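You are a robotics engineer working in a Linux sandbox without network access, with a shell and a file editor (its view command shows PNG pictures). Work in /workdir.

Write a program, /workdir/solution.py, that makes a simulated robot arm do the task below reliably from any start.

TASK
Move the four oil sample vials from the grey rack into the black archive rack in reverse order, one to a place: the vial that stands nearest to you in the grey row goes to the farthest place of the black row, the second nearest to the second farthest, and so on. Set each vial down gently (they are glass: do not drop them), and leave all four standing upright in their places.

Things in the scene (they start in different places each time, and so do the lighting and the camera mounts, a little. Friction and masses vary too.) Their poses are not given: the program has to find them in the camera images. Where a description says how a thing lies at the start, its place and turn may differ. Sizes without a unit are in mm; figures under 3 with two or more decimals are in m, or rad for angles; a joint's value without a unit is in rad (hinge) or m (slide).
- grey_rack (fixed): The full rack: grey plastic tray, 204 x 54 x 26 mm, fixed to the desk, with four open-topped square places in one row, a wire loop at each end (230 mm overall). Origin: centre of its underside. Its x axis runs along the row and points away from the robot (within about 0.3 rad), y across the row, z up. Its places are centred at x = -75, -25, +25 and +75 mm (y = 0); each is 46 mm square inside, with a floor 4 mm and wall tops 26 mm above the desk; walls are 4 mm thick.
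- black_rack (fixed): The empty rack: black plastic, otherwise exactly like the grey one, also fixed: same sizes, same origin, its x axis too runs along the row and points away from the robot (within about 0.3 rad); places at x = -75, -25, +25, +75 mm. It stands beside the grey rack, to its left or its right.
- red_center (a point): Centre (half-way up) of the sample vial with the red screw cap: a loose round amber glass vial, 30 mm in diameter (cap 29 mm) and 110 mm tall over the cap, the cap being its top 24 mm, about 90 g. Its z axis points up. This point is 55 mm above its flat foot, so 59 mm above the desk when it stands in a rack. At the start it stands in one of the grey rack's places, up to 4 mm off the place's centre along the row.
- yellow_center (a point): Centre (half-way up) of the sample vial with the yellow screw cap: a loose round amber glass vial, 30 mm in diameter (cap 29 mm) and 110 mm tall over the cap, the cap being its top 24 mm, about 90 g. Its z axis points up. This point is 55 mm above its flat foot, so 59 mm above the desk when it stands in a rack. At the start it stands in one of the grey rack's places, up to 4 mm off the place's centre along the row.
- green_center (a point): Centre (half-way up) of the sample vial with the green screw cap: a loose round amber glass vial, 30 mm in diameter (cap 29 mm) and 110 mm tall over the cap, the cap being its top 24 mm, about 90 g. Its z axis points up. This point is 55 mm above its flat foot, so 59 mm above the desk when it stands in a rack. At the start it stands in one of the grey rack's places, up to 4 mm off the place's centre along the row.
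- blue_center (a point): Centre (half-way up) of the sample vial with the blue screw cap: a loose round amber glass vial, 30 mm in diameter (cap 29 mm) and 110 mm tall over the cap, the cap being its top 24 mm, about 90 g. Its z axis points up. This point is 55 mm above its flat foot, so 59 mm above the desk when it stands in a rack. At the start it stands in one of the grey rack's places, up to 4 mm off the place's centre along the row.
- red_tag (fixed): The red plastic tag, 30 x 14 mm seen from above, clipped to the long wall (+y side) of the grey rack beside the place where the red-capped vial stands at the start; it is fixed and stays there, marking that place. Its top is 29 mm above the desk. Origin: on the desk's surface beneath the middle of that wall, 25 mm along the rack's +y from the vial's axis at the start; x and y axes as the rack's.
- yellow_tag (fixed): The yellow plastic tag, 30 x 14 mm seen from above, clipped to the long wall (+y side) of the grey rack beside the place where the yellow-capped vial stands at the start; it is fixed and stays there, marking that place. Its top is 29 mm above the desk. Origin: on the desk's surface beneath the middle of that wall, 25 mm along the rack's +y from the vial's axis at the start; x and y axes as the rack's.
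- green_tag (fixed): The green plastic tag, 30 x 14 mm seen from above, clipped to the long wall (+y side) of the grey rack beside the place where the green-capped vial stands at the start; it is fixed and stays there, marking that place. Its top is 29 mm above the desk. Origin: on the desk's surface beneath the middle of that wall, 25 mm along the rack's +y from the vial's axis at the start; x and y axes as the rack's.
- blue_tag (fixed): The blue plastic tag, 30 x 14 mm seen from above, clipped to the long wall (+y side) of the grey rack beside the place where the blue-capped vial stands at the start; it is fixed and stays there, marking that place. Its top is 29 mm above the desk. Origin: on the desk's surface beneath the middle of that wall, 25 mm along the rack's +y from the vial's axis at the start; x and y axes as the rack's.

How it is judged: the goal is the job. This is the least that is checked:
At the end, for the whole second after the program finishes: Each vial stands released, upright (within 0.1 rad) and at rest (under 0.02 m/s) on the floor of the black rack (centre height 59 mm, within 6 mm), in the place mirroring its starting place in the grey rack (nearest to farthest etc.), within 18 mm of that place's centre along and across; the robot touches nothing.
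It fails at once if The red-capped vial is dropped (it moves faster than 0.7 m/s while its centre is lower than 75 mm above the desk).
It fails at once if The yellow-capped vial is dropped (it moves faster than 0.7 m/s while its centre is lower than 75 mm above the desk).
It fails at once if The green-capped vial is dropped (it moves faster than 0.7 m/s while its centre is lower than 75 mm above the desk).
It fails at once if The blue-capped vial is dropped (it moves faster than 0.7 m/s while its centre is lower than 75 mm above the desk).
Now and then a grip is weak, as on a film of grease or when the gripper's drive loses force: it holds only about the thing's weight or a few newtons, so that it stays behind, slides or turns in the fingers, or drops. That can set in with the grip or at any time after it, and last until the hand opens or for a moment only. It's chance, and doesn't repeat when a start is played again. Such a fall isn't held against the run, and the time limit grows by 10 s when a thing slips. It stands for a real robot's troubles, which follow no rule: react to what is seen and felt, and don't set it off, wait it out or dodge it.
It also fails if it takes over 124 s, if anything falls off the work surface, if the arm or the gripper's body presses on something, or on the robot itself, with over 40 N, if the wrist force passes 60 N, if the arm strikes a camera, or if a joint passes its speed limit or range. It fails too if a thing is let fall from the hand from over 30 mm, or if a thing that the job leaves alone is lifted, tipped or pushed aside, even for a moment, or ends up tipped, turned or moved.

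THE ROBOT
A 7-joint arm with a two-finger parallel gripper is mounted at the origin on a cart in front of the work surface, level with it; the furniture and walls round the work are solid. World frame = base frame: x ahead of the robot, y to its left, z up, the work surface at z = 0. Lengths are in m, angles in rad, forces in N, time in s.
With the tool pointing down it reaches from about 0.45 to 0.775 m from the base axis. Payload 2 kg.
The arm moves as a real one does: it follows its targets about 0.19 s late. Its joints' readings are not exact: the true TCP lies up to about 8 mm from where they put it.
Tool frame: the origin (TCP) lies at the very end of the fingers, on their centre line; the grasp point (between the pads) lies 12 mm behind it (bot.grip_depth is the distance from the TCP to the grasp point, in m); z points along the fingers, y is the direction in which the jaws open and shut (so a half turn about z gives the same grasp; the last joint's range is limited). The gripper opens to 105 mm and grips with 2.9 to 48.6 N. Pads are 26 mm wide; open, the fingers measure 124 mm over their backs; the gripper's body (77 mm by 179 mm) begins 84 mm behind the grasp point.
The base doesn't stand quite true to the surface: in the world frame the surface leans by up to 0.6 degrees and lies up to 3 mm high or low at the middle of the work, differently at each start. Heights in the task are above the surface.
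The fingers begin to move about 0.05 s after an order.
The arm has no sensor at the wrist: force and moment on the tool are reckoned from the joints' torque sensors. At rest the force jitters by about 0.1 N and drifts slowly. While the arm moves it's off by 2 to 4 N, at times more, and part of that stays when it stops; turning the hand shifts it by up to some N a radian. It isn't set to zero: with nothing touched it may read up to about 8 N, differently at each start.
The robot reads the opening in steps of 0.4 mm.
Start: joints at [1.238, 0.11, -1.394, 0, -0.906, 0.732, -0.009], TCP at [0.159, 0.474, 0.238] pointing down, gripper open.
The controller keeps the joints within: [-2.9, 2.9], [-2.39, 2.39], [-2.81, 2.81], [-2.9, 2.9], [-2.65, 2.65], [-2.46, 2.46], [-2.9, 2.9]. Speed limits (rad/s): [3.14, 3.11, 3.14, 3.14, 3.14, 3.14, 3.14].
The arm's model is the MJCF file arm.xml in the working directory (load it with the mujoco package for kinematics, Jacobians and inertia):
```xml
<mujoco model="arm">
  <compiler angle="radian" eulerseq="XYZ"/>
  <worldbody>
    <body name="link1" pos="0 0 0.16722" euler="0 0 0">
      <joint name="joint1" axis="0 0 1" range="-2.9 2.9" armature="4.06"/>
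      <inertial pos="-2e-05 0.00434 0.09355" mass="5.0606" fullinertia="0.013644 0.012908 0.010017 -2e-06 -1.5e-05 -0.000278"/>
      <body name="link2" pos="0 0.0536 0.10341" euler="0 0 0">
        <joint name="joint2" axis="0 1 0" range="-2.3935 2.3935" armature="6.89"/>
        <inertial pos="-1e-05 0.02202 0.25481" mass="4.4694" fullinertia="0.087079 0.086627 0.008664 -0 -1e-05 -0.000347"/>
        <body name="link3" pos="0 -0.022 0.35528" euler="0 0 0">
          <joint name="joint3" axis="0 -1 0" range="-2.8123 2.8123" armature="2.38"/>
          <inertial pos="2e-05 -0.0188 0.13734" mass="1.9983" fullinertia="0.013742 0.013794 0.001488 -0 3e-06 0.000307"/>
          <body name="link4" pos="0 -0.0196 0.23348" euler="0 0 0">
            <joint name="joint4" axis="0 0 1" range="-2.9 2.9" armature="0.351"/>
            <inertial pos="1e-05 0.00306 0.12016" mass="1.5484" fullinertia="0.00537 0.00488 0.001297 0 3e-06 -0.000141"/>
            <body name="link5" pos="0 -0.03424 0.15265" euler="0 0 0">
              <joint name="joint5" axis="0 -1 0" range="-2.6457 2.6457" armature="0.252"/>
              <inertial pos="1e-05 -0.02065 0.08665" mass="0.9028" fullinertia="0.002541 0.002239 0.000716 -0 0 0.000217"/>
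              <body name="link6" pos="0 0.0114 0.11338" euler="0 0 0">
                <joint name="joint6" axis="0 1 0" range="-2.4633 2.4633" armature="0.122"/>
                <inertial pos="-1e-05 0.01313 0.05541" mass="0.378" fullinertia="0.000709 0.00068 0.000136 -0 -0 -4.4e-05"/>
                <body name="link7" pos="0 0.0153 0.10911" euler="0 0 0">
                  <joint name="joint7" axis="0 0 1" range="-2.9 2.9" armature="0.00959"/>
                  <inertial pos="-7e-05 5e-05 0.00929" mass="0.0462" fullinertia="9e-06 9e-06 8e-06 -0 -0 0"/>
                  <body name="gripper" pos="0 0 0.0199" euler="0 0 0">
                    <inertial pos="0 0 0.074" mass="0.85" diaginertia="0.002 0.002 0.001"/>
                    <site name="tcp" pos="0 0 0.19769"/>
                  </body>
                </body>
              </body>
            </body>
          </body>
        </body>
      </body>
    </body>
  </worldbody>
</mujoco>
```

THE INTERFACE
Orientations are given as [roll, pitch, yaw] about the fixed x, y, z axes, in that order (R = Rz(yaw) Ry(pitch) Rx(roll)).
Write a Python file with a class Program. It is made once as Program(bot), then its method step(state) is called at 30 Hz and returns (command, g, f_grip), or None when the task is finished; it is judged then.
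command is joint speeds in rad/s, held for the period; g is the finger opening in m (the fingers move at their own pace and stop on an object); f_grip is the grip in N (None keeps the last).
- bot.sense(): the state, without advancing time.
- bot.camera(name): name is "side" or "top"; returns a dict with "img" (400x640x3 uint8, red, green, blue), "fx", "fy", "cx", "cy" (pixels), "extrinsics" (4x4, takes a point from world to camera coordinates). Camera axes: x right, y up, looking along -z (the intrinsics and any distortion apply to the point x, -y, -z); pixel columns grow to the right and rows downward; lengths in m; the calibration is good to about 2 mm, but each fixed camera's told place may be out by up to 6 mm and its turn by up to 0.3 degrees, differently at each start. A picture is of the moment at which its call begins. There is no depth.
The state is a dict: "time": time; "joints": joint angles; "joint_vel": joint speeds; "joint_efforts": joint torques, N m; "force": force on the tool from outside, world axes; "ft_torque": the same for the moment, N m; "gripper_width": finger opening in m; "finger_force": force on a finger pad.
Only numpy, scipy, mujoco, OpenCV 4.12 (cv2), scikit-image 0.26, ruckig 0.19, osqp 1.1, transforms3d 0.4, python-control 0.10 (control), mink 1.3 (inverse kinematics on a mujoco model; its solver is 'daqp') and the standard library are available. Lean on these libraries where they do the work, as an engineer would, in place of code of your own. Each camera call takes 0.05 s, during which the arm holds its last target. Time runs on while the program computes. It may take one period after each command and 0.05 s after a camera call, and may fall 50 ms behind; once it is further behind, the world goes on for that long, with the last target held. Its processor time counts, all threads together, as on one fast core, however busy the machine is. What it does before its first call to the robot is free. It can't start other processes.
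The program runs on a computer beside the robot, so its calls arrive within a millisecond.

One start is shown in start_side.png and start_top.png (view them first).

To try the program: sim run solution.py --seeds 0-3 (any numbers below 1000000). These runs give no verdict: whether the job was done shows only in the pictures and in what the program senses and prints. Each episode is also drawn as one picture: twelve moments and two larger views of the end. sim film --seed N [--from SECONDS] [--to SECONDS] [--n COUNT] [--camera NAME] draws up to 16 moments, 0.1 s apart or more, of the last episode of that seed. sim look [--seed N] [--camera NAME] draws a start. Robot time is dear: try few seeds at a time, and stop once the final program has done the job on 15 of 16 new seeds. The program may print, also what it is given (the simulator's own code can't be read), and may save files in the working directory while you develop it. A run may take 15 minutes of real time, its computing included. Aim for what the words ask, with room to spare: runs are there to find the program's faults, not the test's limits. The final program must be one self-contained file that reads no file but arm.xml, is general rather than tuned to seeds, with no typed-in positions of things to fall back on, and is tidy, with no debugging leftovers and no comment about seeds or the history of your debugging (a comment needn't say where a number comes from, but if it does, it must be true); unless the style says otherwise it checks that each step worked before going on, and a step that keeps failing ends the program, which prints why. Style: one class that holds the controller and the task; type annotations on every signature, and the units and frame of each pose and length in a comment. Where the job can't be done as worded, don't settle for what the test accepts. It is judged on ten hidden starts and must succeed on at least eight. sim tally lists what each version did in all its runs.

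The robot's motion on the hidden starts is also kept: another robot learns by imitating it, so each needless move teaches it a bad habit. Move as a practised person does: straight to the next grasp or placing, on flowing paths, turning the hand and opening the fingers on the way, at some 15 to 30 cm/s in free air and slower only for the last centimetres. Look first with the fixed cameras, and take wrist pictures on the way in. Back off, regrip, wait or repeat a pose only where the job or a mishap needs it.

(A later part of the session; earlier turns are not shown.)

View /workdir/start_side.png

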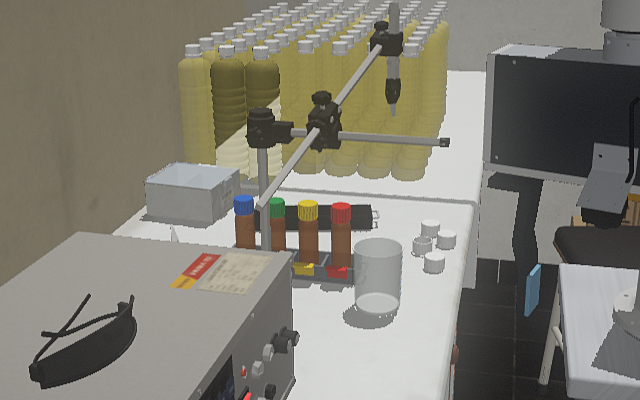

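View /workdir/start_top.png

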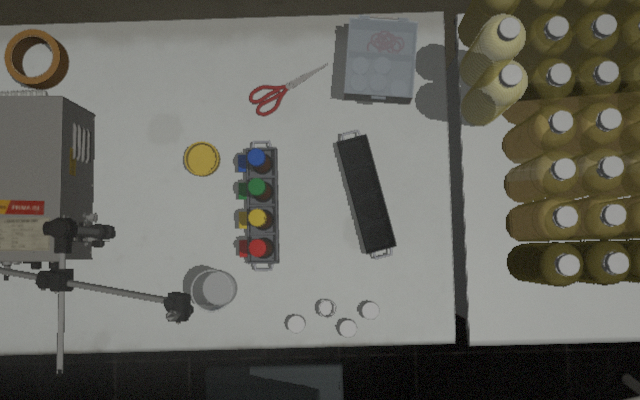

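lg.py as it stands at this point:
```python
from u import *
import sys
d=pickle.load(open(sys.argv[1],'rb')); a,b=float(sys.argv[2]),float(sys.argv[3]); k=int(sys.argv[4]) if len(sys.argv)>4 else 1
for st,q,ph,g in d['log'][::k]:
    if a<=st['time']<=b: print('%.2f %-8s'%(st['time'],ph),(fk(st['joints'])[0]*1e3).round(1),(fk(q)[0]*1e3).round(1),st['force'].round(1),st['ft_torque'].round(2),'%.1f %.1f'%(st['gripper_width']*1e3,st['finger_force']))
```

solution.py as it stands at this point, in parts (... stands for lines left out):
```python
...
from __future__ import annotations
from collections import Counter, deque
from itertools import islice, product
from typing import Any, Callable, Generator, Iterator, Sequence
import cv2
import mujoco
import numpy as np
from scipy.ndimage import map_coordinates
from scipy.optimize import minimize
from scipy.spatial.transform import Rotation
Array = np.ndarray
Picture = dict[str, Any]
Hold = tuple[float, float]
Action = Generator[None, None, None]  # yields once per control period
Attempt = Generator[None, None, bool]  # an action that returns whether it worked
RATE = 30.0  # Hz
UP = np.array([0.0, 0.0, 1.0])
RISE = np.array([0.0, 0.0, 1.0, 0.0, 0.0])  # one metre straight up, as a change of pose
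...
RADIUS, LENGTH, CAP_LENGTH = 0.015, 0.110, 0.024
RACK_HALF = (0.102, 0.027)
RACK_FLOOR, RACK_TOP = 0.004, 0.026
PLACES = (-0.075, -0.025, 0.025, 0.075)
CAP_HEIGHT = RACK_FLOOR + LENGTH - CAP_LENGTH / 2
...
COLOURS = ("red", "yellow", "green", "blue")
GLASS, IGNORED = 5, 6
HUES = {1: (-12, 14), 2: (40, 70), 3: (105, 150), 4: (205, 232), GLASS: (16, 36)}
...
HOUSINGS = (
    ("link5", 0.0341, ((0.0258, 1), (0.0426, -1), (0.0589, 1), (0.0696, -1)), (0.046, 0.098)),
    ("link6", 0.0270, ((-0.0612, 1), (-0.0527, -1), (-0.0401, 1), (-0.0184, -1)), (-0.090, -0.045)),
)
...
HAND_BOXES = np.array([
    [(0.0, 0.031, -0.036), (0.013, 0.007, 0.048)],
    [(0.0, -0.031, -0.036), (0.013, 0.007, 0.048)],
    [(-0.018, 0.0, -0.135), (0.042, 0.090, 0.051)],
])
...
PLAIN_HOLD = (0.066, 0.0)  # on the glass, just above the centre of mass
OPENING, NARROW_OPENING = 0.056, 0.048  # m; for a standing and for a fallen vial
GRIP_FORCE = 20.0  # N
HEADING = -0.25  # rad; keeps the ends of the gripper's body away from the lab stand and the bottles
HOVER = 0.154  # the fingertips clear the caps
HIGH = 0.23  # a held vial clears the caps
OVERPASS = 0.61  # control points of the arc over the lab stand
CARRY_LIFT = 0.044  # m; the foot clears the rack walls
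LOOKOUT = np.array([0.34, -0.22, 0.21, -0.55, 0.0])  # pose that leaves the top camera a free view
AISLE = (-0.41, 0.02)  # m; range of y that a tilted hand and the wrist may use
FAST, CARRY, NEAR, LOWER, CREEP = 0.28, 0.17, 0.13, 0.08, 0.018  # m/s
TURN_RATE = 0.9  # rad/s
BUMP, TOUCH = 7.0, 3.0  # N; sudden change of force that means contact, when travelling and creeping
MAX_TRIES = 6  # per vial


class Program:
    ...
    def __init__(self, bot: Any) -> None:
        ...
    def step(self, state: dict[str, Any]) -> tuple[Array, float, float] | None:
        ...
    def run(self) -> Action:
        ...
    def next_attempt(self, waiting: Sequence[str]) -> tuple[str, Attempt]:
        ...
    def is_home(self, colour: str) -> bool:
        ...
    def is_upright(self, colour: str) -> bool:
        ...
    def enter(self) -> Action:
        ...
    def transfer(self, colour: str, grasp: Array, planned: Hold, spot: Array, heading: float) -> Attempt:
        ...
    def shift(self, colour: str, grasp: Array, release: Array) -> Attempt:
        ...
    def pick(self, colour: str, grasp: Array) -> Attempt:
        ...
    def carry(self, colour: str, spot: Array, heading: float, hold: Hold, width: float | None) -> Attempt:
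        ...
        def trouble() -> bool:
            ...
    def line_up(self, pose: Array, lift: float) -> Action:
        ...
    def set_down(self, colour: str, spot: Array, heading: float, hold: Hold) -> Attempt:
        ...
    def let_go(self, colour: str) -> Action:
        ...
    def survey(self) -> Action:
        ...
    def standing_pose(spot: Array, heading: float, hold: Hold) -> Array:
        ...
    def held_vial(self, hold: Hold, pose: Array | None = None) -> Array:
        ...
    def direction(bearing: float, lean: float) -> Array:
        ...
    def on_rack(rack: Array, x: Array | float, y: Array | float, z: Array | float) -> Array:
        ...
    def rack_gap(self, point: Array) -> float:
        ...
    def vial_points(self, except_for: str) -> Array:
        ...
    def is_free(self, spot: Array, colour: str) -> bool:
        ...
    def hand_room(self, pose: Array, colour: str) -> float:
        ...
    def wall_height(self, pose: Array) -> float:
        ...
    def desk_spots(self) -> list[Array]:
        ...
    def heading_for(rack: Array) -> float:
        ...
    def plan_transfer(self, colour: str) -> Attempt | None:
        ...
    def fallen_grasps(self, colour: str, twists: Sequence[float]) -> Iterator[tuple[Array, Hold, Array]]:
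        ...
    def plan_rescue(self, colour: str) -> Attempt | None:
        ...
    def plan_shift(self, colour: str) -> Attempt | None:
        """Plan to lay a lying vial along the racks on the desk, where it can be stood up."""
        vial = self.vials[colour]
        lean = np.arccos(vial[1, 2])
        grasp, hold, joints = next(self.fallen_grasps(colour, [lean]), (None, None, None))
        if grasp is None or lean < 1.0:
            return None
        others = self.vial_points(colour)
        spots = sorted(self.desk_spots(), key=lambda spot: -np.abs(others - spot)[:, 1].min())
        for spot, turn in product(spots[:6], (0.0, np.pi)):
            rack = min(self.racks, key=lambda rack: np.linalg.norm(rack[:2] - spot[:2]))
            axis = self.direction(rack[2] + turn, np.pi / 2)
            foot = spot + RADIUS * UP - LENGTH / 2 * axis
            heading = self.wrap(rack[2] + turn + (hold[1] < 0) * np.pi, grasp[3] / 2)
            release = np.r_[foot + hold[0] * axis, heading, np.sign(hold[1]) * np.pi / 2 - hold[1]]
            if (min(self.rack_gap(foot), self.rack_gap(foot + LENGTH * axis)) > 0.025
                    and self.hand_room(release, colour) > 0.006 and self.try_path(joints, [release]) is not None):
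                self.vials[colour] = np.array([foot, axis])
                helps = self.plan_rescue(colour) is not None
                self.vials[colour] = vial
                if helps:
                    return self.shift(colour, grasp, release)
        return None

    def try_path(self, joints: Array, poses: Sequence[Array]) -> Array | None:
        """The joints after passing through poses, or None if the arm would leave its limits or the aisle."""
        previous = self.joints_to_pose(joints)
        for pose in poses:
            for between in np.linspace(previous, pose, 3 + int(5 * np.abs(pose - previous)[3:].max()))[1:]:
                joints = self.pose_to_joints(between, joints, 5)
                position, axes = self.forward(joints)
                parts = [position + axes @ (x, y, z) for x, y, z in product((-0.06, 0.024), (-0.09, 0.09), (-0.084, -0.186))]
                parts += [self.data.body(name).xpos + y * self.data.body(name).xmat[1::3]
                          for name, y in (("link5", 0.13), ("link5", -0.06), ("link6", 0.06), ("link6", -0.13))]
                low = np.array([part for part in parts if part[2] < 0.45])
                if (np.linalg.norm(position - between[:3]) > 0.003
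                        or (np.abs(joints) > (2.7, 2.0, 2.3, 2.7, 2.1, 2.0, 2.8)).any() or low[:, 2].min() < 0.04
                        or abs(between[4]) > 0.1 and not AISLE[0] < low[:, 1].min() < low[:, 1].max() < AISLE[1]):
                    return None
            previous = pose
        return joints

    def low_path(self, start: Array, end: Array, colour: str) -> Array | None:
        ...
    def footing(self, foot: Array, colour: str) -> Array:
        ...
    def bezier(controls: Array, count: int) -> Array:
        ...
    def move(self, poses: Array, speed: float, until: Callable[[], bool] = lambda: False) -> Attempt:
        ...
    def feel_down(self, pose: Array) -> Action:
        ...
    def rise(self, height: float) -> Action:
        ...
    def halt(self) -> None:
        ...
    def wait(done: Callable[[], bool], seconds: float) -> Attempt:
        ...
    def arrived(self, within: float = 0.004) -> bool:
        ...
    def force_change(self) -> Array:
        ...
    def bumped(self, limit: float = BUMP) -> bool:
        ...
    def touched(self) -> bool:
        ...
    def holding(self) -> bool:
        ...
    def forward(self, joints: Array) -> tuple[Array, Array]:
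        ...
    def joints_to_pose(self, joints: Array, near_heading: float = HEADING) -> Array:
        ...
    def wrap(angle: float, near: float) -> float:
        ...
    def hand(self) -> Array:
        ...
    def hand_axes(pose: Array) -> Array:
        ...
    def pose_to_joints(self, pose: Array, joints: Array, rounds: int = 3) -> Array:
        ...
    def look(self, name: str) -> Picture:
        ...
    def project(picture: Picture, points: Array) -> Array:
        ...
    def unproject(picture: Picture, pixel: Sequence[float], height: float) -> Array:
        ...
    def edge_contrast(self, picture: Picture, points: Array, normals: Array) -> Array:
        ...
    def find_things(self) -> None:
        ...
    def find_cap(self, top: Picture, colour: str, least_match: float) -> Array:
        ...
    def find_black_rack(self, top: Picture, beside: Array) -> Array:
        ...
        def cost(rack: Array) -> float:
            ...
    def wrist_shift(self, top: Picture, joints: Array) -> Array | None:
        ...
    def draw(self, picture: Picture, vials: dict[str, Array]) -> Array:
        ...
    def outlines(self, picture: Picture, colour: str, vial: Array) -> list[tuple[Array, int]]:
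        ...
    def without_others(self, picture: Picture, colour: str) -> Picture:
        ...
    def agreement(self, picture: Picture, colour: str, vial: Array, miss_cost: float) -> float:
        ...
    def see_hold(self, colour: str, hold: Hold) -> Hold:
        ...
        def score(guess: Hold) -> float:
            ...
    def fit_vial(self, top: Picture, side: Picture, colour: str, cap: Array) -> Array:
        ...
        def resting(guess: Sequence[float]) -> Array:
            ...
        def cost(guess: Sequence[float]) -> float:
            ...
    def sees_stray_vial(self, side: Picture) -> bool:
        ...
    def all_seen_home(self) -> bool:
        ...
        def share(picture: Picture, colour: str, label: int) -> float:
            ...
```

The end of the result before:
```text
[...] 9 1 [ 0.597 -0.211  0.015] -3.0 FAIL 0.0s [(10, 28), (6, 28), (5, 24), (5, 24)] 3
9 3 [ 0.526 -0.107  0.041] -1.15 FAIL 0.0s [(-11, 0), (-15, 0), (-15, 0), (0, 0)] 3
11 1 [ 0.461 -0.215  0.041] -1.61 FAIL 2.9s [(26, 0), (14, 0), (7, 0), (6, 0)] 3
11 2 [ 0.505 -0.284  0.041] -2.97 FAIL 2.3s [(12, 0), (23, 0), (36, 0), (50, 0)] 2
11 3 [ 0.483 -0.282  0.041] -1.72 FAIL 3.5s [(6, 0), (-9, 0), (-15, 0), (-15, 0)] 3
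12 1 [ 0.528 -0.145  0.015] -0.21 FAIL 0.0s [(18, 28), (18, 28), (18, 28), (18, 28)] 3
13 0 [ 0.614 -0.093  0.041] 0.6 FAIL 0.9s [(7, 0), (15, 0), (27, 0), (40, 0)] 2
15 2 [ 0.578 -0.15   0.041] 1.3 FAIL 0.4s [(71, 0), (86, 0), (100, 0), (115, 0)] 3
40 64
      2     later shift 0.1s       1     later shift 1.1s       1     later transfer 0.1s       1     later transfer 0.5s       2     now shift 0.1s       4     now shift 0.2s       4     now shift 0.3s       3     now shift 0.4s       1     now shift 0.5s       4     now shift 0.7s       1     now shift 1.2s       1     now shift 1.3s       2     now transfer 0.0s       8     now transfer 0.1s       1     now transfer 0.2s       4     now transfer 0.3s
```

```bash
cd /workdir; python - <<'E'
s=open('/workdir/solution.py').read()
def rep(a,b,new):
    global s
    i=s.index(a); j=s.index(b,i); s=s[:i]+new+s[j:]
rep("                parts = [position + axes","            previous = pose",'''                corners = np.array(list(product((-1, 1), repeat=3))) * HAND_BOXES[2, 1] + HAND_BOXES[2, 0]
                housing_ends = [self.data.body(name).xpos + y * self.data.body(name).xmat[1::3]
                                for name, y in (("link5", 0.13), ("link5", -0.06), ("link6", 0.05), ("link6", -0.12))]
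                _, y, z = np.vstack([position + corners @ axes.T, housing_ends]).T
                astray = ((y < AISLE[0]) & (z < AISLE_HEIGHTS[0]) | (y > AISLE[1]) & (z < AISLE_HEIGHTS[1])).any()
                if (np.linalg.norm(position - between[:3]) > 0.003 or (np.abs(joints) > JOINT_RANGE).any()
                        or z.min() < 0.04 or astray and abs(between[4]) > 0.1):
                    return None
''')
s=s.replace('''AISLE = (-0.41, 0.02)  # m; range of y that a tilted hand and the wrist may use
''','''AISLE = (-0.41, 0.02)  # m; range of y that a tilted hand and the wrist must keep to ...
AISLE_HEIGHTS = (0.30, 0.45)  # m; ... below these heights, on its right and on its left
JOINT_RANGE = (2.7, 2.0, 2.45, 2.7, 2.1, 2.0, 2.8)  # rad; allowed in plans, well within the limits
''')
rep("        grasp, hold, joints = next(self.fallen","            rack = min(self.racks, key=lambda rack: np.linalg.norm(rack[:2] - spot",'''        if lean < 1.0:
            return None
        others = self.vial_points(colour)
        spots = sorted(self.desk_spots(), key=lambda spot: -np.abs(others - spot)[:, 1].min())
        grasps = list(islice(self.fallen_grasps(colour, [lean]), 2))
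        for spot, turn, (grasp, hold, joints) in product(spots[:9], (0.0, np.pi), grasps):
''')
s=s.replace("self.wrap(rack[2] + turn + (hold[1] < 0) * np.pi, grasp[3] / 2)","self.wrap(rack[2] + turn + (hold[1] < 0) * np.pi, HEADING)")
open('/workdir/solution.py','w').write(s)
E
OMP_NUM_THREADS=1 python t2.py > o; grep -v '^   ' o; grep '^   ' o | sort | uniq -c | awk '{printf "%s ",$0} END{print ""}'
cat > fault2.py <<'E'
Dev=Program
class Program(Dev):
    verbose=True
    def __init__(s,bot):
        s.rng=np.random.default_rng(); s.k=s.rng.integers(4); s.n=-1; s.t0=None; super().__init__(bot)
    def carry(s,c,*a):
        s.n+=1
        if s.n==s.k:
            s.t0=s.state['time']+s.rng.uniform(.55,1.0); print('FAULT',c,'%.2f'%s.t0)
        return (yield from super().carry(c,*a))
    def fault(s,st):
        if s.t0 is None or st['time']<s.t0: return st,None
        t=st['time']-s.t0; st=dict(st)
        if t<.55: st['finger_force']=20.; st['gripper_width']=.0295; st['force']=s.forces[-1]; return st,(.034,20.)
        if s.opening==0: st['gripper_width']=0.; return st,(.04,20.)
        s.t0=None; return st,None
E
cat solution.py tail.py fault2.py > devf.py; sim run devf.py --seeds 12-15
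```

```text
1 0 [ 0.543 -0.151  0.015] 2.78 FAIL 0.0s [(-15, 24), (-15, 28), (-15, 24), (-15, 24)] 3
2 2 [ 0.51  -0.238  0.015] 3.01 FAIL 0.0s [(-15, 28), (-15, 28), (-15, 24), (-15, 24)] 3
2 3 [ 0.544 -0.23   0.015] 2.91 FAIL 0.0s [(-15, 0), (-15, 0), (-15, 0), (-15, 0)] 3
6 2 [ 0.523 -0.152  0.015] 2.75 FAIL 0.2s [(-14, 0), (-14, 0), (-14, 0), (-14, 24)] 3
7 1 [ 0.603 -0.082  0.041] -0.82 FAIL 0.0s [(-3, 0), (-5, 0), (-5, 0), (1, 0)] 3
9 1 [ 0.597 -0.211  0.015] -3.0 FAIL 0.0s [(10, 28), (6, 28), (5, 24), (5, 24)] 3
9 3 [ 0.526 -0.107  0.041] -1.15 FAIL 0.0s [(-11, 0), (-15, 0), (-15, 0), (0, 0)] 3
12 1 [ 0.528 -0.145  0.015] -0.21 FAIL 0.0s [(18, 28), (18, 28), (18, 28), (18, 28)] 3
56 64
      2     later shift 0.1s       1     later shift 0.5s       1     later shift 1.4s       1     later transfer 0.1s       3     now shift 0.1s       4     now shift 0.2s       6     now shift 0.3s       1     now shift 0.4s       4     now shift 0.5s       3     now shift 0.6s       1     now shift 0.7s       2     now shift 0.8s       1     now shift 1.1s       1     now shift 2.4s       2     now transfer 0.0s      14     now transfer 0.1s       2     now transfer 0.2s       4     now transfer 0.3s       1     now transfer 0.4s       1     now transfer 0.5s       1     now transfer 0.6s 
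seed 12: ran (26.9 s, 0.17 s of it while the program computed)
  peaks (forces smoothed over 0.04 s; joint_speed as a share of its limit): {'wrist_N': 12.06, 'joint_speed': 0.28}
  printed:
      t=5.8 pick ('red',) True [ 0.51  -0.201  0.071 -0.25  -0.001] w 29.5
      t=7.5 carry ('red',) True [ 0.626 -0.073  0.115 -0.249  0.001] w 29.5
      t=8.9 set_down ('red',) True [ 0.658 -0.049  0.07  -0.251 -0.006] w 43.0
      t=11.4 pick ('yellow',) True [ 0.556 -0.211  0.071 -0.25  -0.004] w 29.5
      t=12.9 carry ('yellow',) True [ 0.598 -0.075  0.115 -0.25  -0.005] w 29.5
      t=14.2 set_down ('yellow',) True [ 0.61  -0.037  0.07  -0.251 -0.007] w 43.0
      t=16.7 pick ('green',) True [ 0.611 -0.221  0.071 -0.25  -0.003] w 29.5
      t=18.4 carry ('green',) True [ 0.556 -0.064  0.115 -0.25  -0.001] w 29.5
      t=19.9 set_down ('green',) True [ 0.561 -0.026  0.068 -0.25  -0.007] w 43.0
      t=22.5 pick ('blue',) True [ 0.66  -0.231  0.071 -0.25  -0.003] w 29.5
    FAULT blue 23.20
      t=23.8 carry ('blue',) False [ 0.593 -0.168  0.12  -0.257 -0.008] w 0.0
    The blue vial is slipping or has caught on something.
    The blue vial has left the hand.
      t=25.3 survey () None [ 0.36  -0.222  0.211 -0.551 -0.003] w 56.1
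    {'red': ([0.66, -0.049, 0.004], [0.0, 0.0, 1.0]), 'yellow': ([0.619, -0.08, 0.011], [-0.08, 0.43, 0.9]), 'green': ([0.573, -0.072, 0.011], [-0.13, 0.46, 0.88]), 'blue': ([0.643, -0.089, 0.02], [-0.97, 0.24, -0.05])}
    Stopped: the yellow vial has ended up where the hand cannot safely deal with it
    logs/222537575.pkl offset [ 0.001 -0.   ] weak [(23.3, 0.5)] [(23.7, 10.5)] 0.0 gaps [0.13]
seed 13: ran (53.08 s, 0.37 s of it while the program computed)
  peaks (forces smoothed over 0.04 s; joint_speed as a share of its limit): {'wrist_N': 21.4, 'joint_speed': 0.58}
  printed:
      t=5.7 pick ('red',) True [ 0.469 -0.176  0.07  -0.25   0.001] w 29.5
      t=7.4 carry ('red',) True [ 0.598 -0.09   0.115 -0.249  0.001] w 29.5
      t=8.8 set_down ('red',) True [ 0.639 -0.089  0.069 -0.25  -0.004] w 43.0
      t=11.2 pick ('yellow',) True [ 0.516 -0.184  0.071 -0.25  -0.005] w 29.5
      t=12.4 carry ('yellow',) True [ 0.56  -0.1    0.115 -0.249  0.003] w 29.5
      t=13.8 set_down ('yellow',) True [ 0.593 -0.075  0.07  -0.25  -0.008] w 43.0
      t=16.0 pick ('green',) True [ 0.564 -0.191  0.071 -0.25  -0.004] w 29.5
      t=16.6 carry ('green',) False [ 0.561 -0.19   0.1   -0.251 -0.002] w 28.8
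    The green vial is slipping or has caught on something.
      hold green 16.6 [0.066 0.   ] [0.098 0.   ]
      t=17.9 set_down ('green',) True [ 0.567 -0.189  0.105 -0.248 -0.005] w 41.9
      t=18.9 pick ('green',) True [ 0.567 -0.191  0.071 -0.25  -0.005] w 29.5
    FAULT green 19.52
      t=20.1 carry ('green',) False [ 0.537 -0.11   0.117 -0.252 -0.003] w 0.0
    The green vial is slipping or has caught on something.
    The green vial has left the hand.
      t=21.6 survey () None [ 0.36  -0.222  0.212 -0.552 -0.006] w 56.1
    {'red': ([0.641, -0.09, 0.004], [0.0, 0.0, 1.0]), 'yellow': ([0.592, -0.074, 0.004], [0.0, 0.0, 1.0]), 'green': ([0.537, -0.102, 0.023], [-1.0, 0.06, -0.07]), 'blue': ([0.617, -0.198, 0.004], [0.0, 0.0, 1.0])}
      plan transfer {'colour': 'green', 'grasp': array([ 0.447, -0.096,  0.016, -0.059, -0.59 ]), 'planned': (0.09, -1.05), 'spot': array([ 0.606, -0.257,  0.   ]), 'heading': np.float64(-3.143111710145914)}
      t=26.8 pick ('green',) True [ 0.448 -0.097  0.029 -0.059 -0.59 ] w 28.4
      t=32.9 carry ('green',) True [ 0.608 -0.259  0.181 -3.134  1.057] w 28.4
      hold green 32.9 [ 0.09 -1.05] [ 0.09 -0.81]
      t=35.0 set_down ('green',) True [ 0.607 -0.258  0.096 -3.145  0.811] w 41.9
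      t=39.2 survey () None [ 0.356 -0.218  0.213 -0.556  0.002] w 56.1
    {'red': ([0.641, -0.09, 0.004], [0.0, 0.0, 1.0]), 'yellow': ([0.592, -0.074, 0.004], [0.0, 0.0, 1.0]), 'green': ([0.599, -0.247, 0.0], [0.0, 0.0, 1.0]), 'blue': ([0.617, -0.198, 0.004], [0.0, 0.0, 1.0])}
      t=42.2 pick ('green',) True [ 0.599 -0.248  0.066  0.65   0.001] w 29.5
      t=43.9 carry ('green',) True [ 0.541 -0.1    0.119 -0.071 -0.006] w 29.5
      t=45.3 set_down ('green',) True [ 0.545 -0.06   0.069 -0.25  -0.007] w 43.0
      t=47.7 pick ('blue',) True [ 0.618 -0.198  0.071 -0.25  -0.002] w 29.5
      t=49.5 carry ('blue',) True [ 0.49  -0.084  0.116 -0.253 -0.002] w 29.5
      t=50.9 set_down ('blue',) True [ 0.497 -0.045  0.07  -0.251 -0.006] w 43.0
    All four vials stand in their places.
    logs/222571424.pkl offset [-0.003  0.   ] weak [(16.2, 6.4)] [(19.8, 1.3)] 0.0 gaps [0.13, 0.35, 0.28]
seed 14: ran (49.43 s, 1.59 s of it while the program computed)
  peaks (forces smoothed over 0.04 s; joint_speed as a share of its limit): {'wrist_N': 18.41, 'joint_speed': 0.32}
  printed:
      t=5.7 pick ('red',) True [ 0.517 -0.194  0.071 -0.03   0.   ] w 29.5
      t=7.5 carry ('red',) True [ 0.615 -0.039  0.118 -0.102 -0.001] w 29.5
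      t=8.9 set_down ('red',) True [ 0.654 -0.02   0.069 -0.116 -0.004] w 43.0
      t=11.4 pick ('green',) True [ 0.569 -0.183  0.071 -0.03  -0.004] w 29.5
      t=12.8 carry ('green',) True [ 0.592 -0.065  0.119 -0.097 -0.006] w 29.5
      t=14.2 set_down ('green',) True [ 0.605 -0.027  0.07  -0.116 -0.007] w 43.0
      t=16.5 pick ('yellow',) True [ 0.616 -0.173  0.071 -0.029 -0.003] w 29.5
      t=17.9 carry ('yellow',) True [ 0.558 -0.075  0.117 -0.098 -0.003] w 29.5
      t=19.4 set_down ('yellow',) True [ 0.555 -0.034  0.069 -0.116 -0.007] w 43.0
      t=21.8 pick ('blue',) True [ 0.667 -0.161  0.071 -0.03  -0.003] w 29.5
    FAULT blue 22.54
      t=23.1 carry ('blue',) False [ 0.567 -0.127  0.119 -0.068 -0.006] w 0.0
    The blue vial is slipping or has caught on something.
    The blue vial has left the hand.
      t=24.8 survey () None [ 0.356 -0.222  0.212 -0.551 -0.003] w 56.1
    {'red': ([0.654, -0.02, 0.004], [0.0, 0.0, 1.0]), 'green': ([0.603, -0.026, 0.004], [0.0, 0.0, 1.0]), 'yellow': ([0.553, -0.033, 0.004], [0.0, 0.0, 1.0]), 'blue': ([0.524, -0.285, 0.015], [0.65, -0.76, 0.03])}
      plan shift {'colour': 'blue', 'grasp': array([ 0.582, -0.354,  0.017, -0.869,  0.   ]), 'release': array([ 0.578, -0.303,  0.015,  0.22 ,  0.027])}
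    The fingers did not close on the blue vial.
      t=30.9 pick ('blue',) False [ 0.585 -0.354  0.017 -0.867 -0.007] w 23.4
      t=33.1 survey () None [ 0.356 -0.219  0.213 -0.546 -0.006] w 56.1
    {'red': ([0.654, -0.02, 0.004], [0.0, 0.0, 1.0]), 'green': ([0.603, -0.026, 0.004], [0.0, 0.0, 1.0]), 'yellow': ([0.553, -0.033, 0.004], [0.0, 0.0, 1.0]), 'blue': ([0.416, -0.375, 0.016], [0.69, -0.73, -0.01])}
      plan shift {'colour': 'blue', 'grasp': array([ 0.478, -0.441,  0.015, -0.813,  0.   ]), 'release': array([ 0.578, -0.303,  0.015,  0.22 , -0.006])}
    The fingers did not close on the blue vial.
      t=35.2 pick ('blue',) False [ 0.474 -0.435  0.223 -0.806  0.   ] w 23.4
      t=36.8 survey () None [ 0.356 -0.219  0.213 -0.546 -0.004] w 56.1
    {'red': ([0.654, -0.02, 0.004], [0.0, 0.0, 1.0]), 'green': ([0.603, -0.026, 0.004], [0.0, 0.0, 1.0]), 'yellow': ([0.553, -0.033, 0.004], [0.0, 0.0, 1.0]), 'blue': ([0.416, -0.377, 0.015], [0.7, -0.72, -0.0])}
      plan shift {'colour': 'blue', 'grasp': array([ 0.479, -0.441,  0.015, -0.797,  0.   ]), 'release': array([ 0.578, -0.303,  0.015,  0.22 , -0.001])}
    The fingers did not close on the blue vial.
      t=38.8 pick ('blue',) False [ 0.474 -0.435  0.223 -0.791  0.003] w 23.4
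      t=40.5 survey () None [ 0.356 -0.22   0.213 -0.546 -0.005] w 56.1
    {'red': ([0.654, -0.02, 0.004], [0.0, 0.0, 1.0]), 'green': ([0.603, -0.026, 0.004], [0.0, 0.0, 1.0]), 'yellow': ([0.553, -0.033, 0.004], [0.0, 0.0, 1.0]), 'blue': ([0.416, -0.375, 0.015], [0.69, -0.73, -0.0])}
      plan shift {'colour': 'blue', 'grasp': array([ 0.478, -0.44 ,  0.015, -0.816,  0.   ]), 'release': array([ 0.578, -0.303,  0.015,  0.22 , -0.004])}
    The fingers did not close on the blue vial.
      t=42.5 pick ('blue',) False [ 0.474 -0.435  0.223 -0.809 -0.001] w 23.4
      t=44.1 survey () None [ 0.356 -0.219  0.213 -0.546 -0.004] w 56.1
    {'red': ([0.654, -0.02, 0.004], [0.0, 0.0, 1.0]), 'green': ([0.603, -0.026, 0.004], [0.0, 0.0, 1.0]), 'yellow': ([0.553, -0.033, 0.004], [0.0, 0.0, 1.0]), 'blue': ([0.416, -0.376, 0.015], [0.7, -0.71, 0.0])}
      plan shift {'colour': 'blue', 'grasp': array([ 0.479, -0.441,  0.015, -0.795,  0.   ]), 'release': array([ 0.578, -0.303,  0.015,  0.22 ,  0.001])}
    The fingers did not close on the blue vial.
      t=46.1 pick ('blue',) False [ 0.475 -0.435  0.223 -0.79   0.   ] w 23.4
      t=47.8 survey () None [ 0.356 -0.219  0.213 -0.546 -0.004] w 56.1
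    {'red': ([0.654, -0.021, 0.004], [0.0, 0.0, 1.0]), 'green': ([0.603, -0.026, 0.004], [0.0, 0.0, 1.0]), 'yellow': ([0.553, -0.033, 0.004], [0.0, 0.0, 1.0]), 'blue': ([0.416, -0.376, 0.015], [0.7, -0.71, -0.0])}
      plan shift {'colour': 'blue', 'grasp': array([ 0.479, -0.441,  0.015, -0.796,  0.   ]), 'release': array([ 0.578, -0.303,  0.015,  0.22 , -0.001])}
    Stopped: the blue vial is not in its place after 6 tries
    logs/222553252.pkl offset [ 0.001 -0.004] weak [(22.6, 0.1)] [(23.1, 0.0)] 0.0 gaps [0.13, 0.43, 0.4, 0.42, 0.37, 0.38]
seed 15: ran (49.18 s, 0.46 s of it while the program computed)
  peaks (forces smoothed over 0.04 s; joint_speed as a share of its limit): {'wrist_N': 10.14, 'joint_speed': 0.64}
  printed:
      t=5.7 pick ('green',) True [ 0.501 -0.128  0.071 -0.25  -0.   ] w 29.5
      t=7.6 carry ('green',) True [ 0.61  -0.27   0.116 -0.251  0.001] w 29.5
      t=9.0 set_down ('green',) True [ 0.647 -0.291  0.069 -0.25  -0.004] w 43.0
      t=11.4 pick ('red',) True [ 0.55  -0.142  0.071 -0.25  -0.004] w 29.5
      t=12.8 carry ('red',) True [ 0.569 -0.256  0.115 -0.252  0.004] w 29.5
      t=14.2 set_down ('red',) True [ 0.597 -0.287  0.07  -0.25  -0.006] w 43.0
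      t=16.5 pick ('blue',) True [ 0.594 -0.154  0.071 -0.25  -0.005] w 29.5
    FAULT blue 17.13
      t=17.7 carry ('blue',) False [ 0.557 -0.238  0.116 -0.251 -0.001] w 0.0
    The blue vial is slipping or has caught on something.
    The blue vial has left the hand.
      t=19.2 survey () None [ 0.358 -0.22   0.214 -0.544 -0.009] w 56.1
    {'green': ([0.647, -0.291, 0.004], [0.0, 0.0, 1.0]), 'red': ([0.596, -0.285, 0.004], [0.0, 0.0, 1.0]), 'blue': ([0.558, -0.177, 0.014], [-0.46, -0.85, 0.27]), 'yellow': ([0.645, -0.168, 0.004], [0.0, 0.0, 1.0])}
      plan transfer {'colour': 'blue', 'grasp': array([ 0.517, -0.253,  0.039, -2.071,  0.249]), 'planned': (0.09, 1.05), 'spot': array([ 0.588, -0.09 ,  0.   ]), 'heading': np.float64(0.2481130304376064)}
      t=25.8 pick ('blue',) True [ 0.519 -0.255  0.037 -2.072  0.249] w 29.5
      t=26.2 carry ('blue',) False [ 0.516 -0.252  0.046 -2.073  0.252] w 28.8
    The blue vial is slipping or has caught on something.
      hold blue 26.2 [0.09 1.05] [0.09 0.85]
      t=31.2 carry ('blue',) True [ 0.59  -0.085  0.18   0.267 -0.852] w 28.8
      t=32.7 set_down ('blue',) True [ 0.589 -0.09   0.088  0.247 -0.853] w 42.2
      t=35.5 survey () None [ 0.356 -0.222  0.212 -0.55  -0.007] w 56.1
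    {'green': ([0.647, -0.292, 0.004], [0.0, 0.0, 1.0]), 'red': ([0.596, -0.285, 0.004], [0.0, 0.0, 1.0]), 'blue': ([0.573, -0.087, 0.0], [0.0, 0.0, 1.0]), 'yellow': ([0.645, -0.168, 0.004], [0.0, 0.0, 1.0])}
      t=38.1 pick ('blue',) True [ 0.574 -0.088  0.066 -0.25   0.001] w 29.5
      t=39.8 carry ('blue',) True [ 0.551 -0.242  0.114 -0.25   0.002] w 29.5
      t=41.4 set_down ('blue',) True [ 0.546 -0.282  0.062 -0.25  -0.003] w 43.0
      t=43.8 pick ('yellow',) True [ 0.646 -0.169  0.071 -0.25  -0.003] w 29.5
      t=45.5 carry ('yellow',) True [ 0.507 -0.241  0.116 -0.249 -0.002] w 29.5
      t=46.9 set_down ('yellow',) True [ 0.498 -0.278  0.068 -0.249 -0.006] w 43.0
    All four vials stand in their places.
    logs/222586358.pkl offset [-0.002  0.001] weak [(17.2, 0.6)] [(41.2, 11.2)] 0.0 gaps [0.13, 0.43, 0.29]
seed 12 drawn, picture: /workdir/pics/film_35_12.png
seed 13 drawn, picture: /workdir/pics/film_35_13.png
seed 14 drawn, picture: /workdir/pics/film_35_14.png
seed 15 drawn, picture: /workdir/pics/film_35_15.png
4 run
```

View /workdir/pics/film_35_12.png

```bash
cd /workdir; sim film --seed 14 --from 23 --to 34 --n 16 --camera top; python lg.py logs/222553252.pkl 29.3 31.2 2 ; python lg.py logs/222571424.pkl 15.9 18 2
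```

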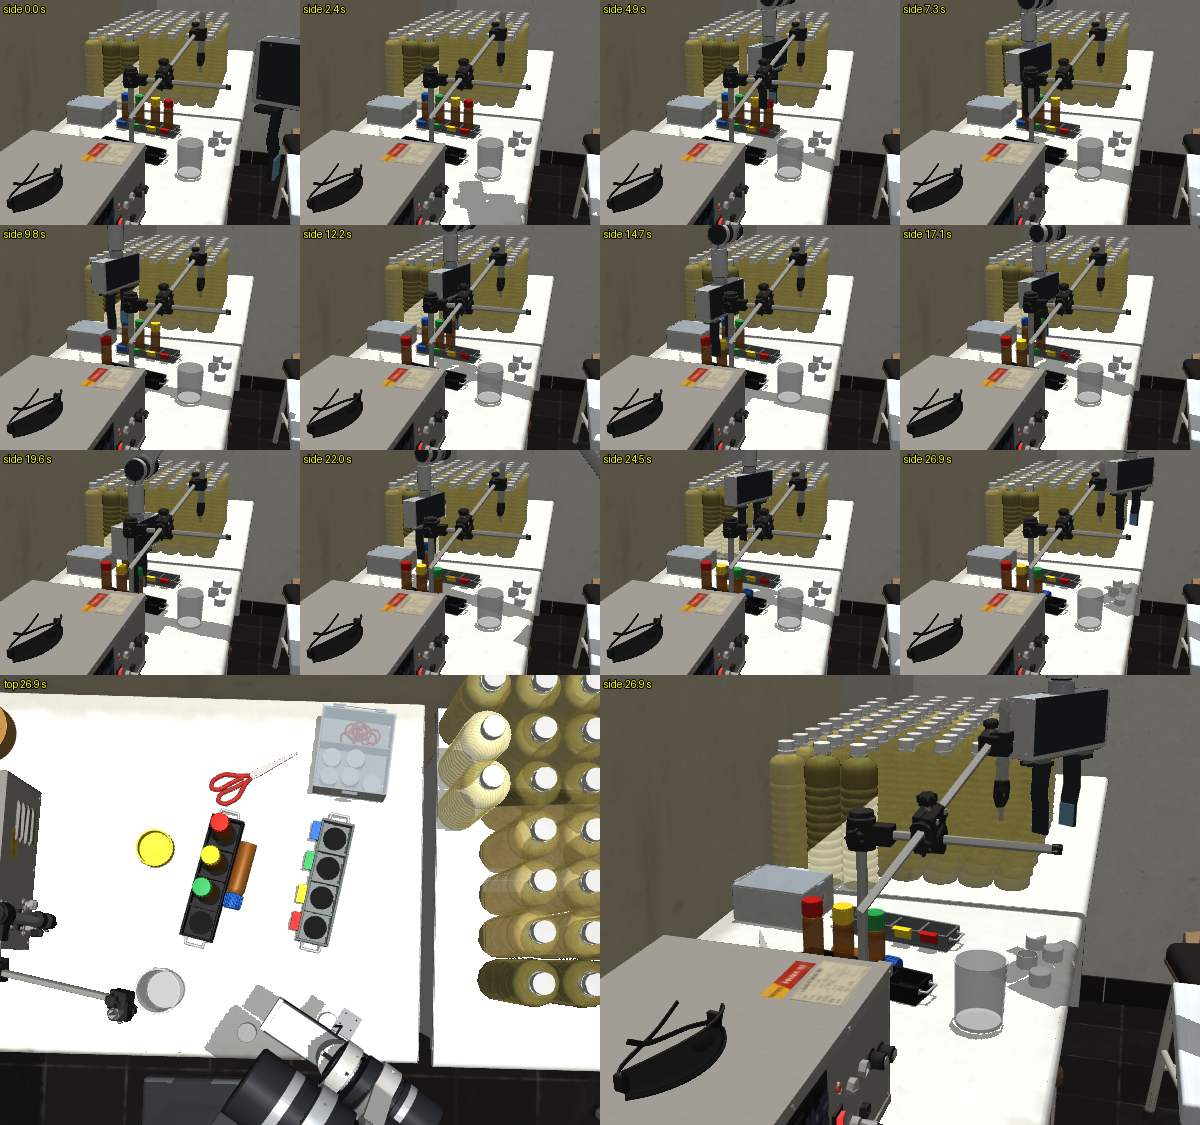

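```text
picture: /workdir/pics/part_0_14.png
29.36 pick     [ 584.1 -357.8   29.1] [ 583.5 -357.5   24.3] [2.1 1.3 0.6] [-0.1   0.12  0.12] 47.9 0.0
29.43 pick     [ 584.1 -357.8   27.9] [ 583.5 -357.5   23.1] [1.7 1.2 0.6] [-0.1   0.12  0.08] 47.9 0.0
29.49 pick     [ 584.  -357.8   26.6] [ 583.5 -357.5   21.9] [1.3 1.5 1.4] [-0.18  0.14  0.04] 47.9 0.0
29.56 pick     [ 584.  -357.7   25.4] [ 583.5 -357.5   20.8] [1.4 1.5 1.6] [-0.19  0.15  0.04] 47.9 0.0
29.62 pick     [ 584.  -357.7   24.2] [ 583.5 -357.5   19.6] [1.7 1.5 1.4] [-0.18  0.15  0.06] 47.9 0.0
29.69 pick     [ 584.  -357.7   23. ] [ 583.5 -357.5   18.4] [1.8 1.8 1.2] [-0.18  0.15  0.05] 47.9 0.0
29.76 pick     [ 584.  -357.7   21.8] [ 583.5 -357.5   17.2] [1.2 1.8 1.3] [-0.18  0.12  0.02] 47.9 0.0
29.82 pick     [ 584.  -357.7   20.6] [ 583.5 -357.5   16. ] [1.4 2.  1.1] [-0.18  0.13  0.01] 47.9 0.0
29.89 pick     [ 584.  -357.7   19.4] [ 583.5 -357.5   14.8] [1.5 1.2 0.9] [-0.12  0.11  0.06] 47.9 0.0
29.96 pick     [ 584.  -357.7   18.2] [ 583.5 -357.5   13.6] [1.3 1.4 1.3] [-0.17  0.13  0.03] 47.9 0.0
30.02 pick     [ 584.  -357.7   17. ] [ 583.5 -357.5   12.4] [1.1 1.2 1.1] [-0.13  0.11  0.02] 47.9 0.0
30.09 pick     [ 584.  -357.7   15.8] [ 583.5 -357.5   11.2] [1.3 1.8 0.7] [-0.14  0.1   0.01] 47.9 0.0
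30.16 pick     [ 583.9 -357.7   14.6] [ 583.5 -357.5   10. ] [1.4 1.7 0.8] [-0.14  0.1   0.02] 47.9 0.0
30.23 pick     [ 583.9 -357.7   13.4] [ 583.5 -357.5    8.8] [1.1 1.2 0.4] [-0.09  0.07  0.02] 47.9 0.0
30.29 pick     [ 583.9 -357.7   12.2] [ 583.5 -357.5    7.6] [0.9 1.7 0.2] [-0.1   0.06 -0.02] 47.9 0.0
30.36 pick     [ 583.9 -357.7   11. ] [ 583.5 -357.5    6.4] [0.7 2.1 0.4] [-0.12  0.06 -0.05] 47.9 0.0
30.43 pick     [ 583.9 -357.7    9.8] [ 583.5 -357.5    5.2] [0.6 1.9 0.4] [-0.12  0.05 -0.04] 47.9 0.0
30.49 pick     [ 583.9 -357.7    8.6] [ 583.5 -357.5    4.1] [0.6 1.9 0.6] [-0.13  0.06 -0.05] 47.9 0.0
30.56 pick     [ 583.9 -357.7    7.4] [ 583.5 -357.5    3. ] [1.3 1.9 0.5] [-0.12  0.09  0.  ] 47.9 0.0
30.62 pick     [ 583.9 -357.7    6.2] [ 583.5 -357.5    2.3] [1.2 2.  1.3] [-0.19  0.12 -0.  ] 47.9 0.0
30.69 pick     [ 584.  -357.7    5.4] [ 583.5 -357.5    2.2] [0.1 3.  8.4] [0.19 0.31 0.11] 47.9 3.6
30.76 pick     [ 584.8 -357.7    5.4] [ 583.5 -357.5    2.6] [4.4 6.4 6.2] [ 0.91 -0.54  0.15] 44.4 2.8
30.82 pick     [ 586.1 -357.9    5.4] [ 583.5 -357.5    3.3] [5.1 6.1 6.1] [ 0.89 -0.81  0.09] 34.8 3.0
30.89 survey   [ 586.7 -358.1    5.4] [ 583.5 -357.5    3.9] [4.1 4.6 7.2] [ 0.37 -0.53  0.02] 23.4 3.2
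30.96 survey   [ 586.6 -358.1    5.4] [ 583.5 -357.5    5.7] [3.3 3.5 8.1] [ 0.1  -0.33  0.01] 12.1 3.6
31.02 survey   [ 586.5 -358.     5.4] [ 583.5 -357.5   11.2] [3.2 2.8 7.9] [-0.03 -0.25  0.03] 3.2 3.5
31.09 survey   [ 586.3 -357.9    5.4] [ 583.5 -357.5   21.4] [3.9 1.4 5.7] [-0.3  -0.37  0.05] 0.7 2.2
31.16 survey   [ 585.3 -357.3    5.5] [ 583.5 -357.5   34.3] [2.7 0.5 0.2] [-0.14 -0.    0.1 ] 0.4 0.1
15.93 pick     [ 561.2 -190.8   59.7] [ 559.5 -189.8   60.4] [2.7 7.1 1.5] [-0.01 -0.24  1.14] 31.6 0.0
16.00 carry    [ 561.  -190.8   59.6] [ 559.5 -189.8   60.6] [2.8 6.9 4.1] [-0.04 -0.23  1.11] 29.5 20.0
16.07 carry    [ 561.  -190.8   59.6] [ 559.5 -189.8   61.6] [3.3 6.7 5.5] [-0.05 -0.33  1.09] 29.5 20.0
16.13 carry    [ 560.9 -190.7   59.6] [ 559.5 -189.8   65. ] [3.7 6.4 3.2] [-0.05 -0.3   1.09] 29.5 20.0
16.20 carry    [ 559.2 -190.1   59.1] [ 559.5 -189.8   71.3] [3.7 6.7 0.6] [-0.01 -0.19  1.1 ] 29.5 3.4
16.27 carry    [ 558.  -189.7   60.2] [ 559.5 -189.8   79.4] [ 2.9  6.6 -0.1] [ 0.02 -0.1   1.07] 29.5 2.8
16.33 carry    [ 557.  -189.4   63.1] [ 559.4 -189.7   87.7] [ 3.4  6.  -0.5] [ 0.03 -0.05  0.98] 29.5 2.8
16.40 carry    [ 556.7 -189.3   68.1] [ 558.9 -188.5   95.1] [ 2.8  6.6 -0.1] [ 0.02 -0.13  1.02] 29.5 2.8
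16.47 carry    [ 557.8 -189.7   75.9] [ 557.  -184.2  100.1] [3.2 7.1 0.4] [ 0.03 -0.16  1.14] 29.5 2.8
16.53 carry    [ 558.6 -189.9   84.7] [ 553.6 -176.4  102.2] [ 3.2  6.5 -0.5] [0.08 0.04 1.03] 29.1 2.6
16.65 carry    [ 557.1 -188.2   96.7] [ 558.7 -189.9   88.7] [4.3 6.6 0.5] [-0.   -0.1   1.14] 28.4 20.0
16.72 carry    [ 557.3 -186.9   99.8] [ 559.6 -190.    88.7] [5.2 6.8 1.3] [ 0.06 -0.15  1.08] 28.4 20.0
16.78 carry    [ 556.9 -186.7   98.5] [ 561.1 -190.1   88.7] [3.8 6.7 0.9] [-0.01 -0.13  1.14] 28.4 20.0
16.85 carry    [ 557.  -186.4   95.3] [ 562.4 -190.2   88.7] [3.4 7.2 0.4] [ 0.   -0.2   1.15] 28.4 20.0
16.92 carry    [ 558.5 -186.9   93.7] [ 562.8 -190.2   88.7] [-0.   8.7 25.9] [0.39 0.56 1.14] 28.4 20.0
16.98 carry    [ 560.9 -187.7   93.8] [ 562.9 -190.2   88.7] [ 1.9  7.1 18. ] [0.25 0.27 1.04] 28.4 20.0
17.05 carry    [ 562.4 -188.2   93.8] [ 562.9 -190.2   88.7] [ 1.2  7.5 13.4] [0.3  0.57 1.06] 28.4 20.0
17.12 carry    [ 563.1 -188.5   93.8] [ 562.9 -190.2   88.7] [ 0.6  7.6 17.5] [0.38 0.72 1.06] 28.4 20.0
17.18 carry    [ 563.6 -188.6   93.8] [ 562.9 -190.2   88.7] [ 0.2  8.  17.5] [0.35 0.72 1.13] 28.4 20.0
17.25 carry    [ 563.8 -188.7   93.8] [ 562.9 -190.2   88.7] [-0.   8.5 17.7] [0.43 0.74 1.15] 28.4 20.0
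17.32 carry    [ 563.9 -188.7   93.8] [ 562.9 -190.2   88.7] [-0.1  8.4 17.7] [0.35 0.73 1.16] 28.4 20.0
17.38 set_down [ 564.  -188.8   93.8] [ 562.9 -190.2   88.7] [-0.   8.7 17.5] [0.41 0.68 1.16] 28.4 20.0
17.45 set_down [ 564.1 -188.8   93.8] [ 562.9 -190.2   88.5] [-0.   8.7 17.5] [0.41 0.67 1.16] 28.4 20.0
17.52 set_down [ 564.1 -188.8   93.8] [ 562.9 -190.2   88. ] [ 0.   8.7 17.8] [0.42 0.65 1.16] 28.4 20.0
17.58 set_down [ 564.1 -188.8   93.8] [ 562.9 -190.2   87.1] [-0.1  8.8 18.5] [0.43 0.69 1.15] 28.4 20.0
17.65 set_down [ 564.1 -188.8   93.8] [ 562.9 -190.2   86. ] [-0.2  8.3 20.3] [0.31 0.69 1.14] 28.4 20.0
17.72 set_down [ 564.2 -188.8   93.8] [ 564.2 -188.8   93.8] [-0.1  8.5 23.2] [0.43 0.67 1.13] 28.4 20.0
17.78 set_down [ 564.3 -188.8   93.8] [ 564.2 -188.8   93.8] [ 0.1  8.4 17.8] [0.42 0.63 1.11] 28.4 20.0
17.85 set_down [ 564.4 -188.9   93.5] [ 564.2 -188.8   93.8] [2.5 7.1 0.4] [-0.01 -0.2   1.11] 32.3 0.0
17.92 pick     [ 564.4 -188.9   93.6] [ 564.2 -188.8   93.7] [2.6 7.3 1.5] [-0.03 -0.23  1.17] 41.9 0.0
17.98 pick     [ 564.4 -188.9   93.6] [ 564.1 -188.9   92.7] [2.4 7.2 1.7] [-0.02 -0.24  1.13] 51.8 0.0
```

View /workdir/pics/part_0_14.png

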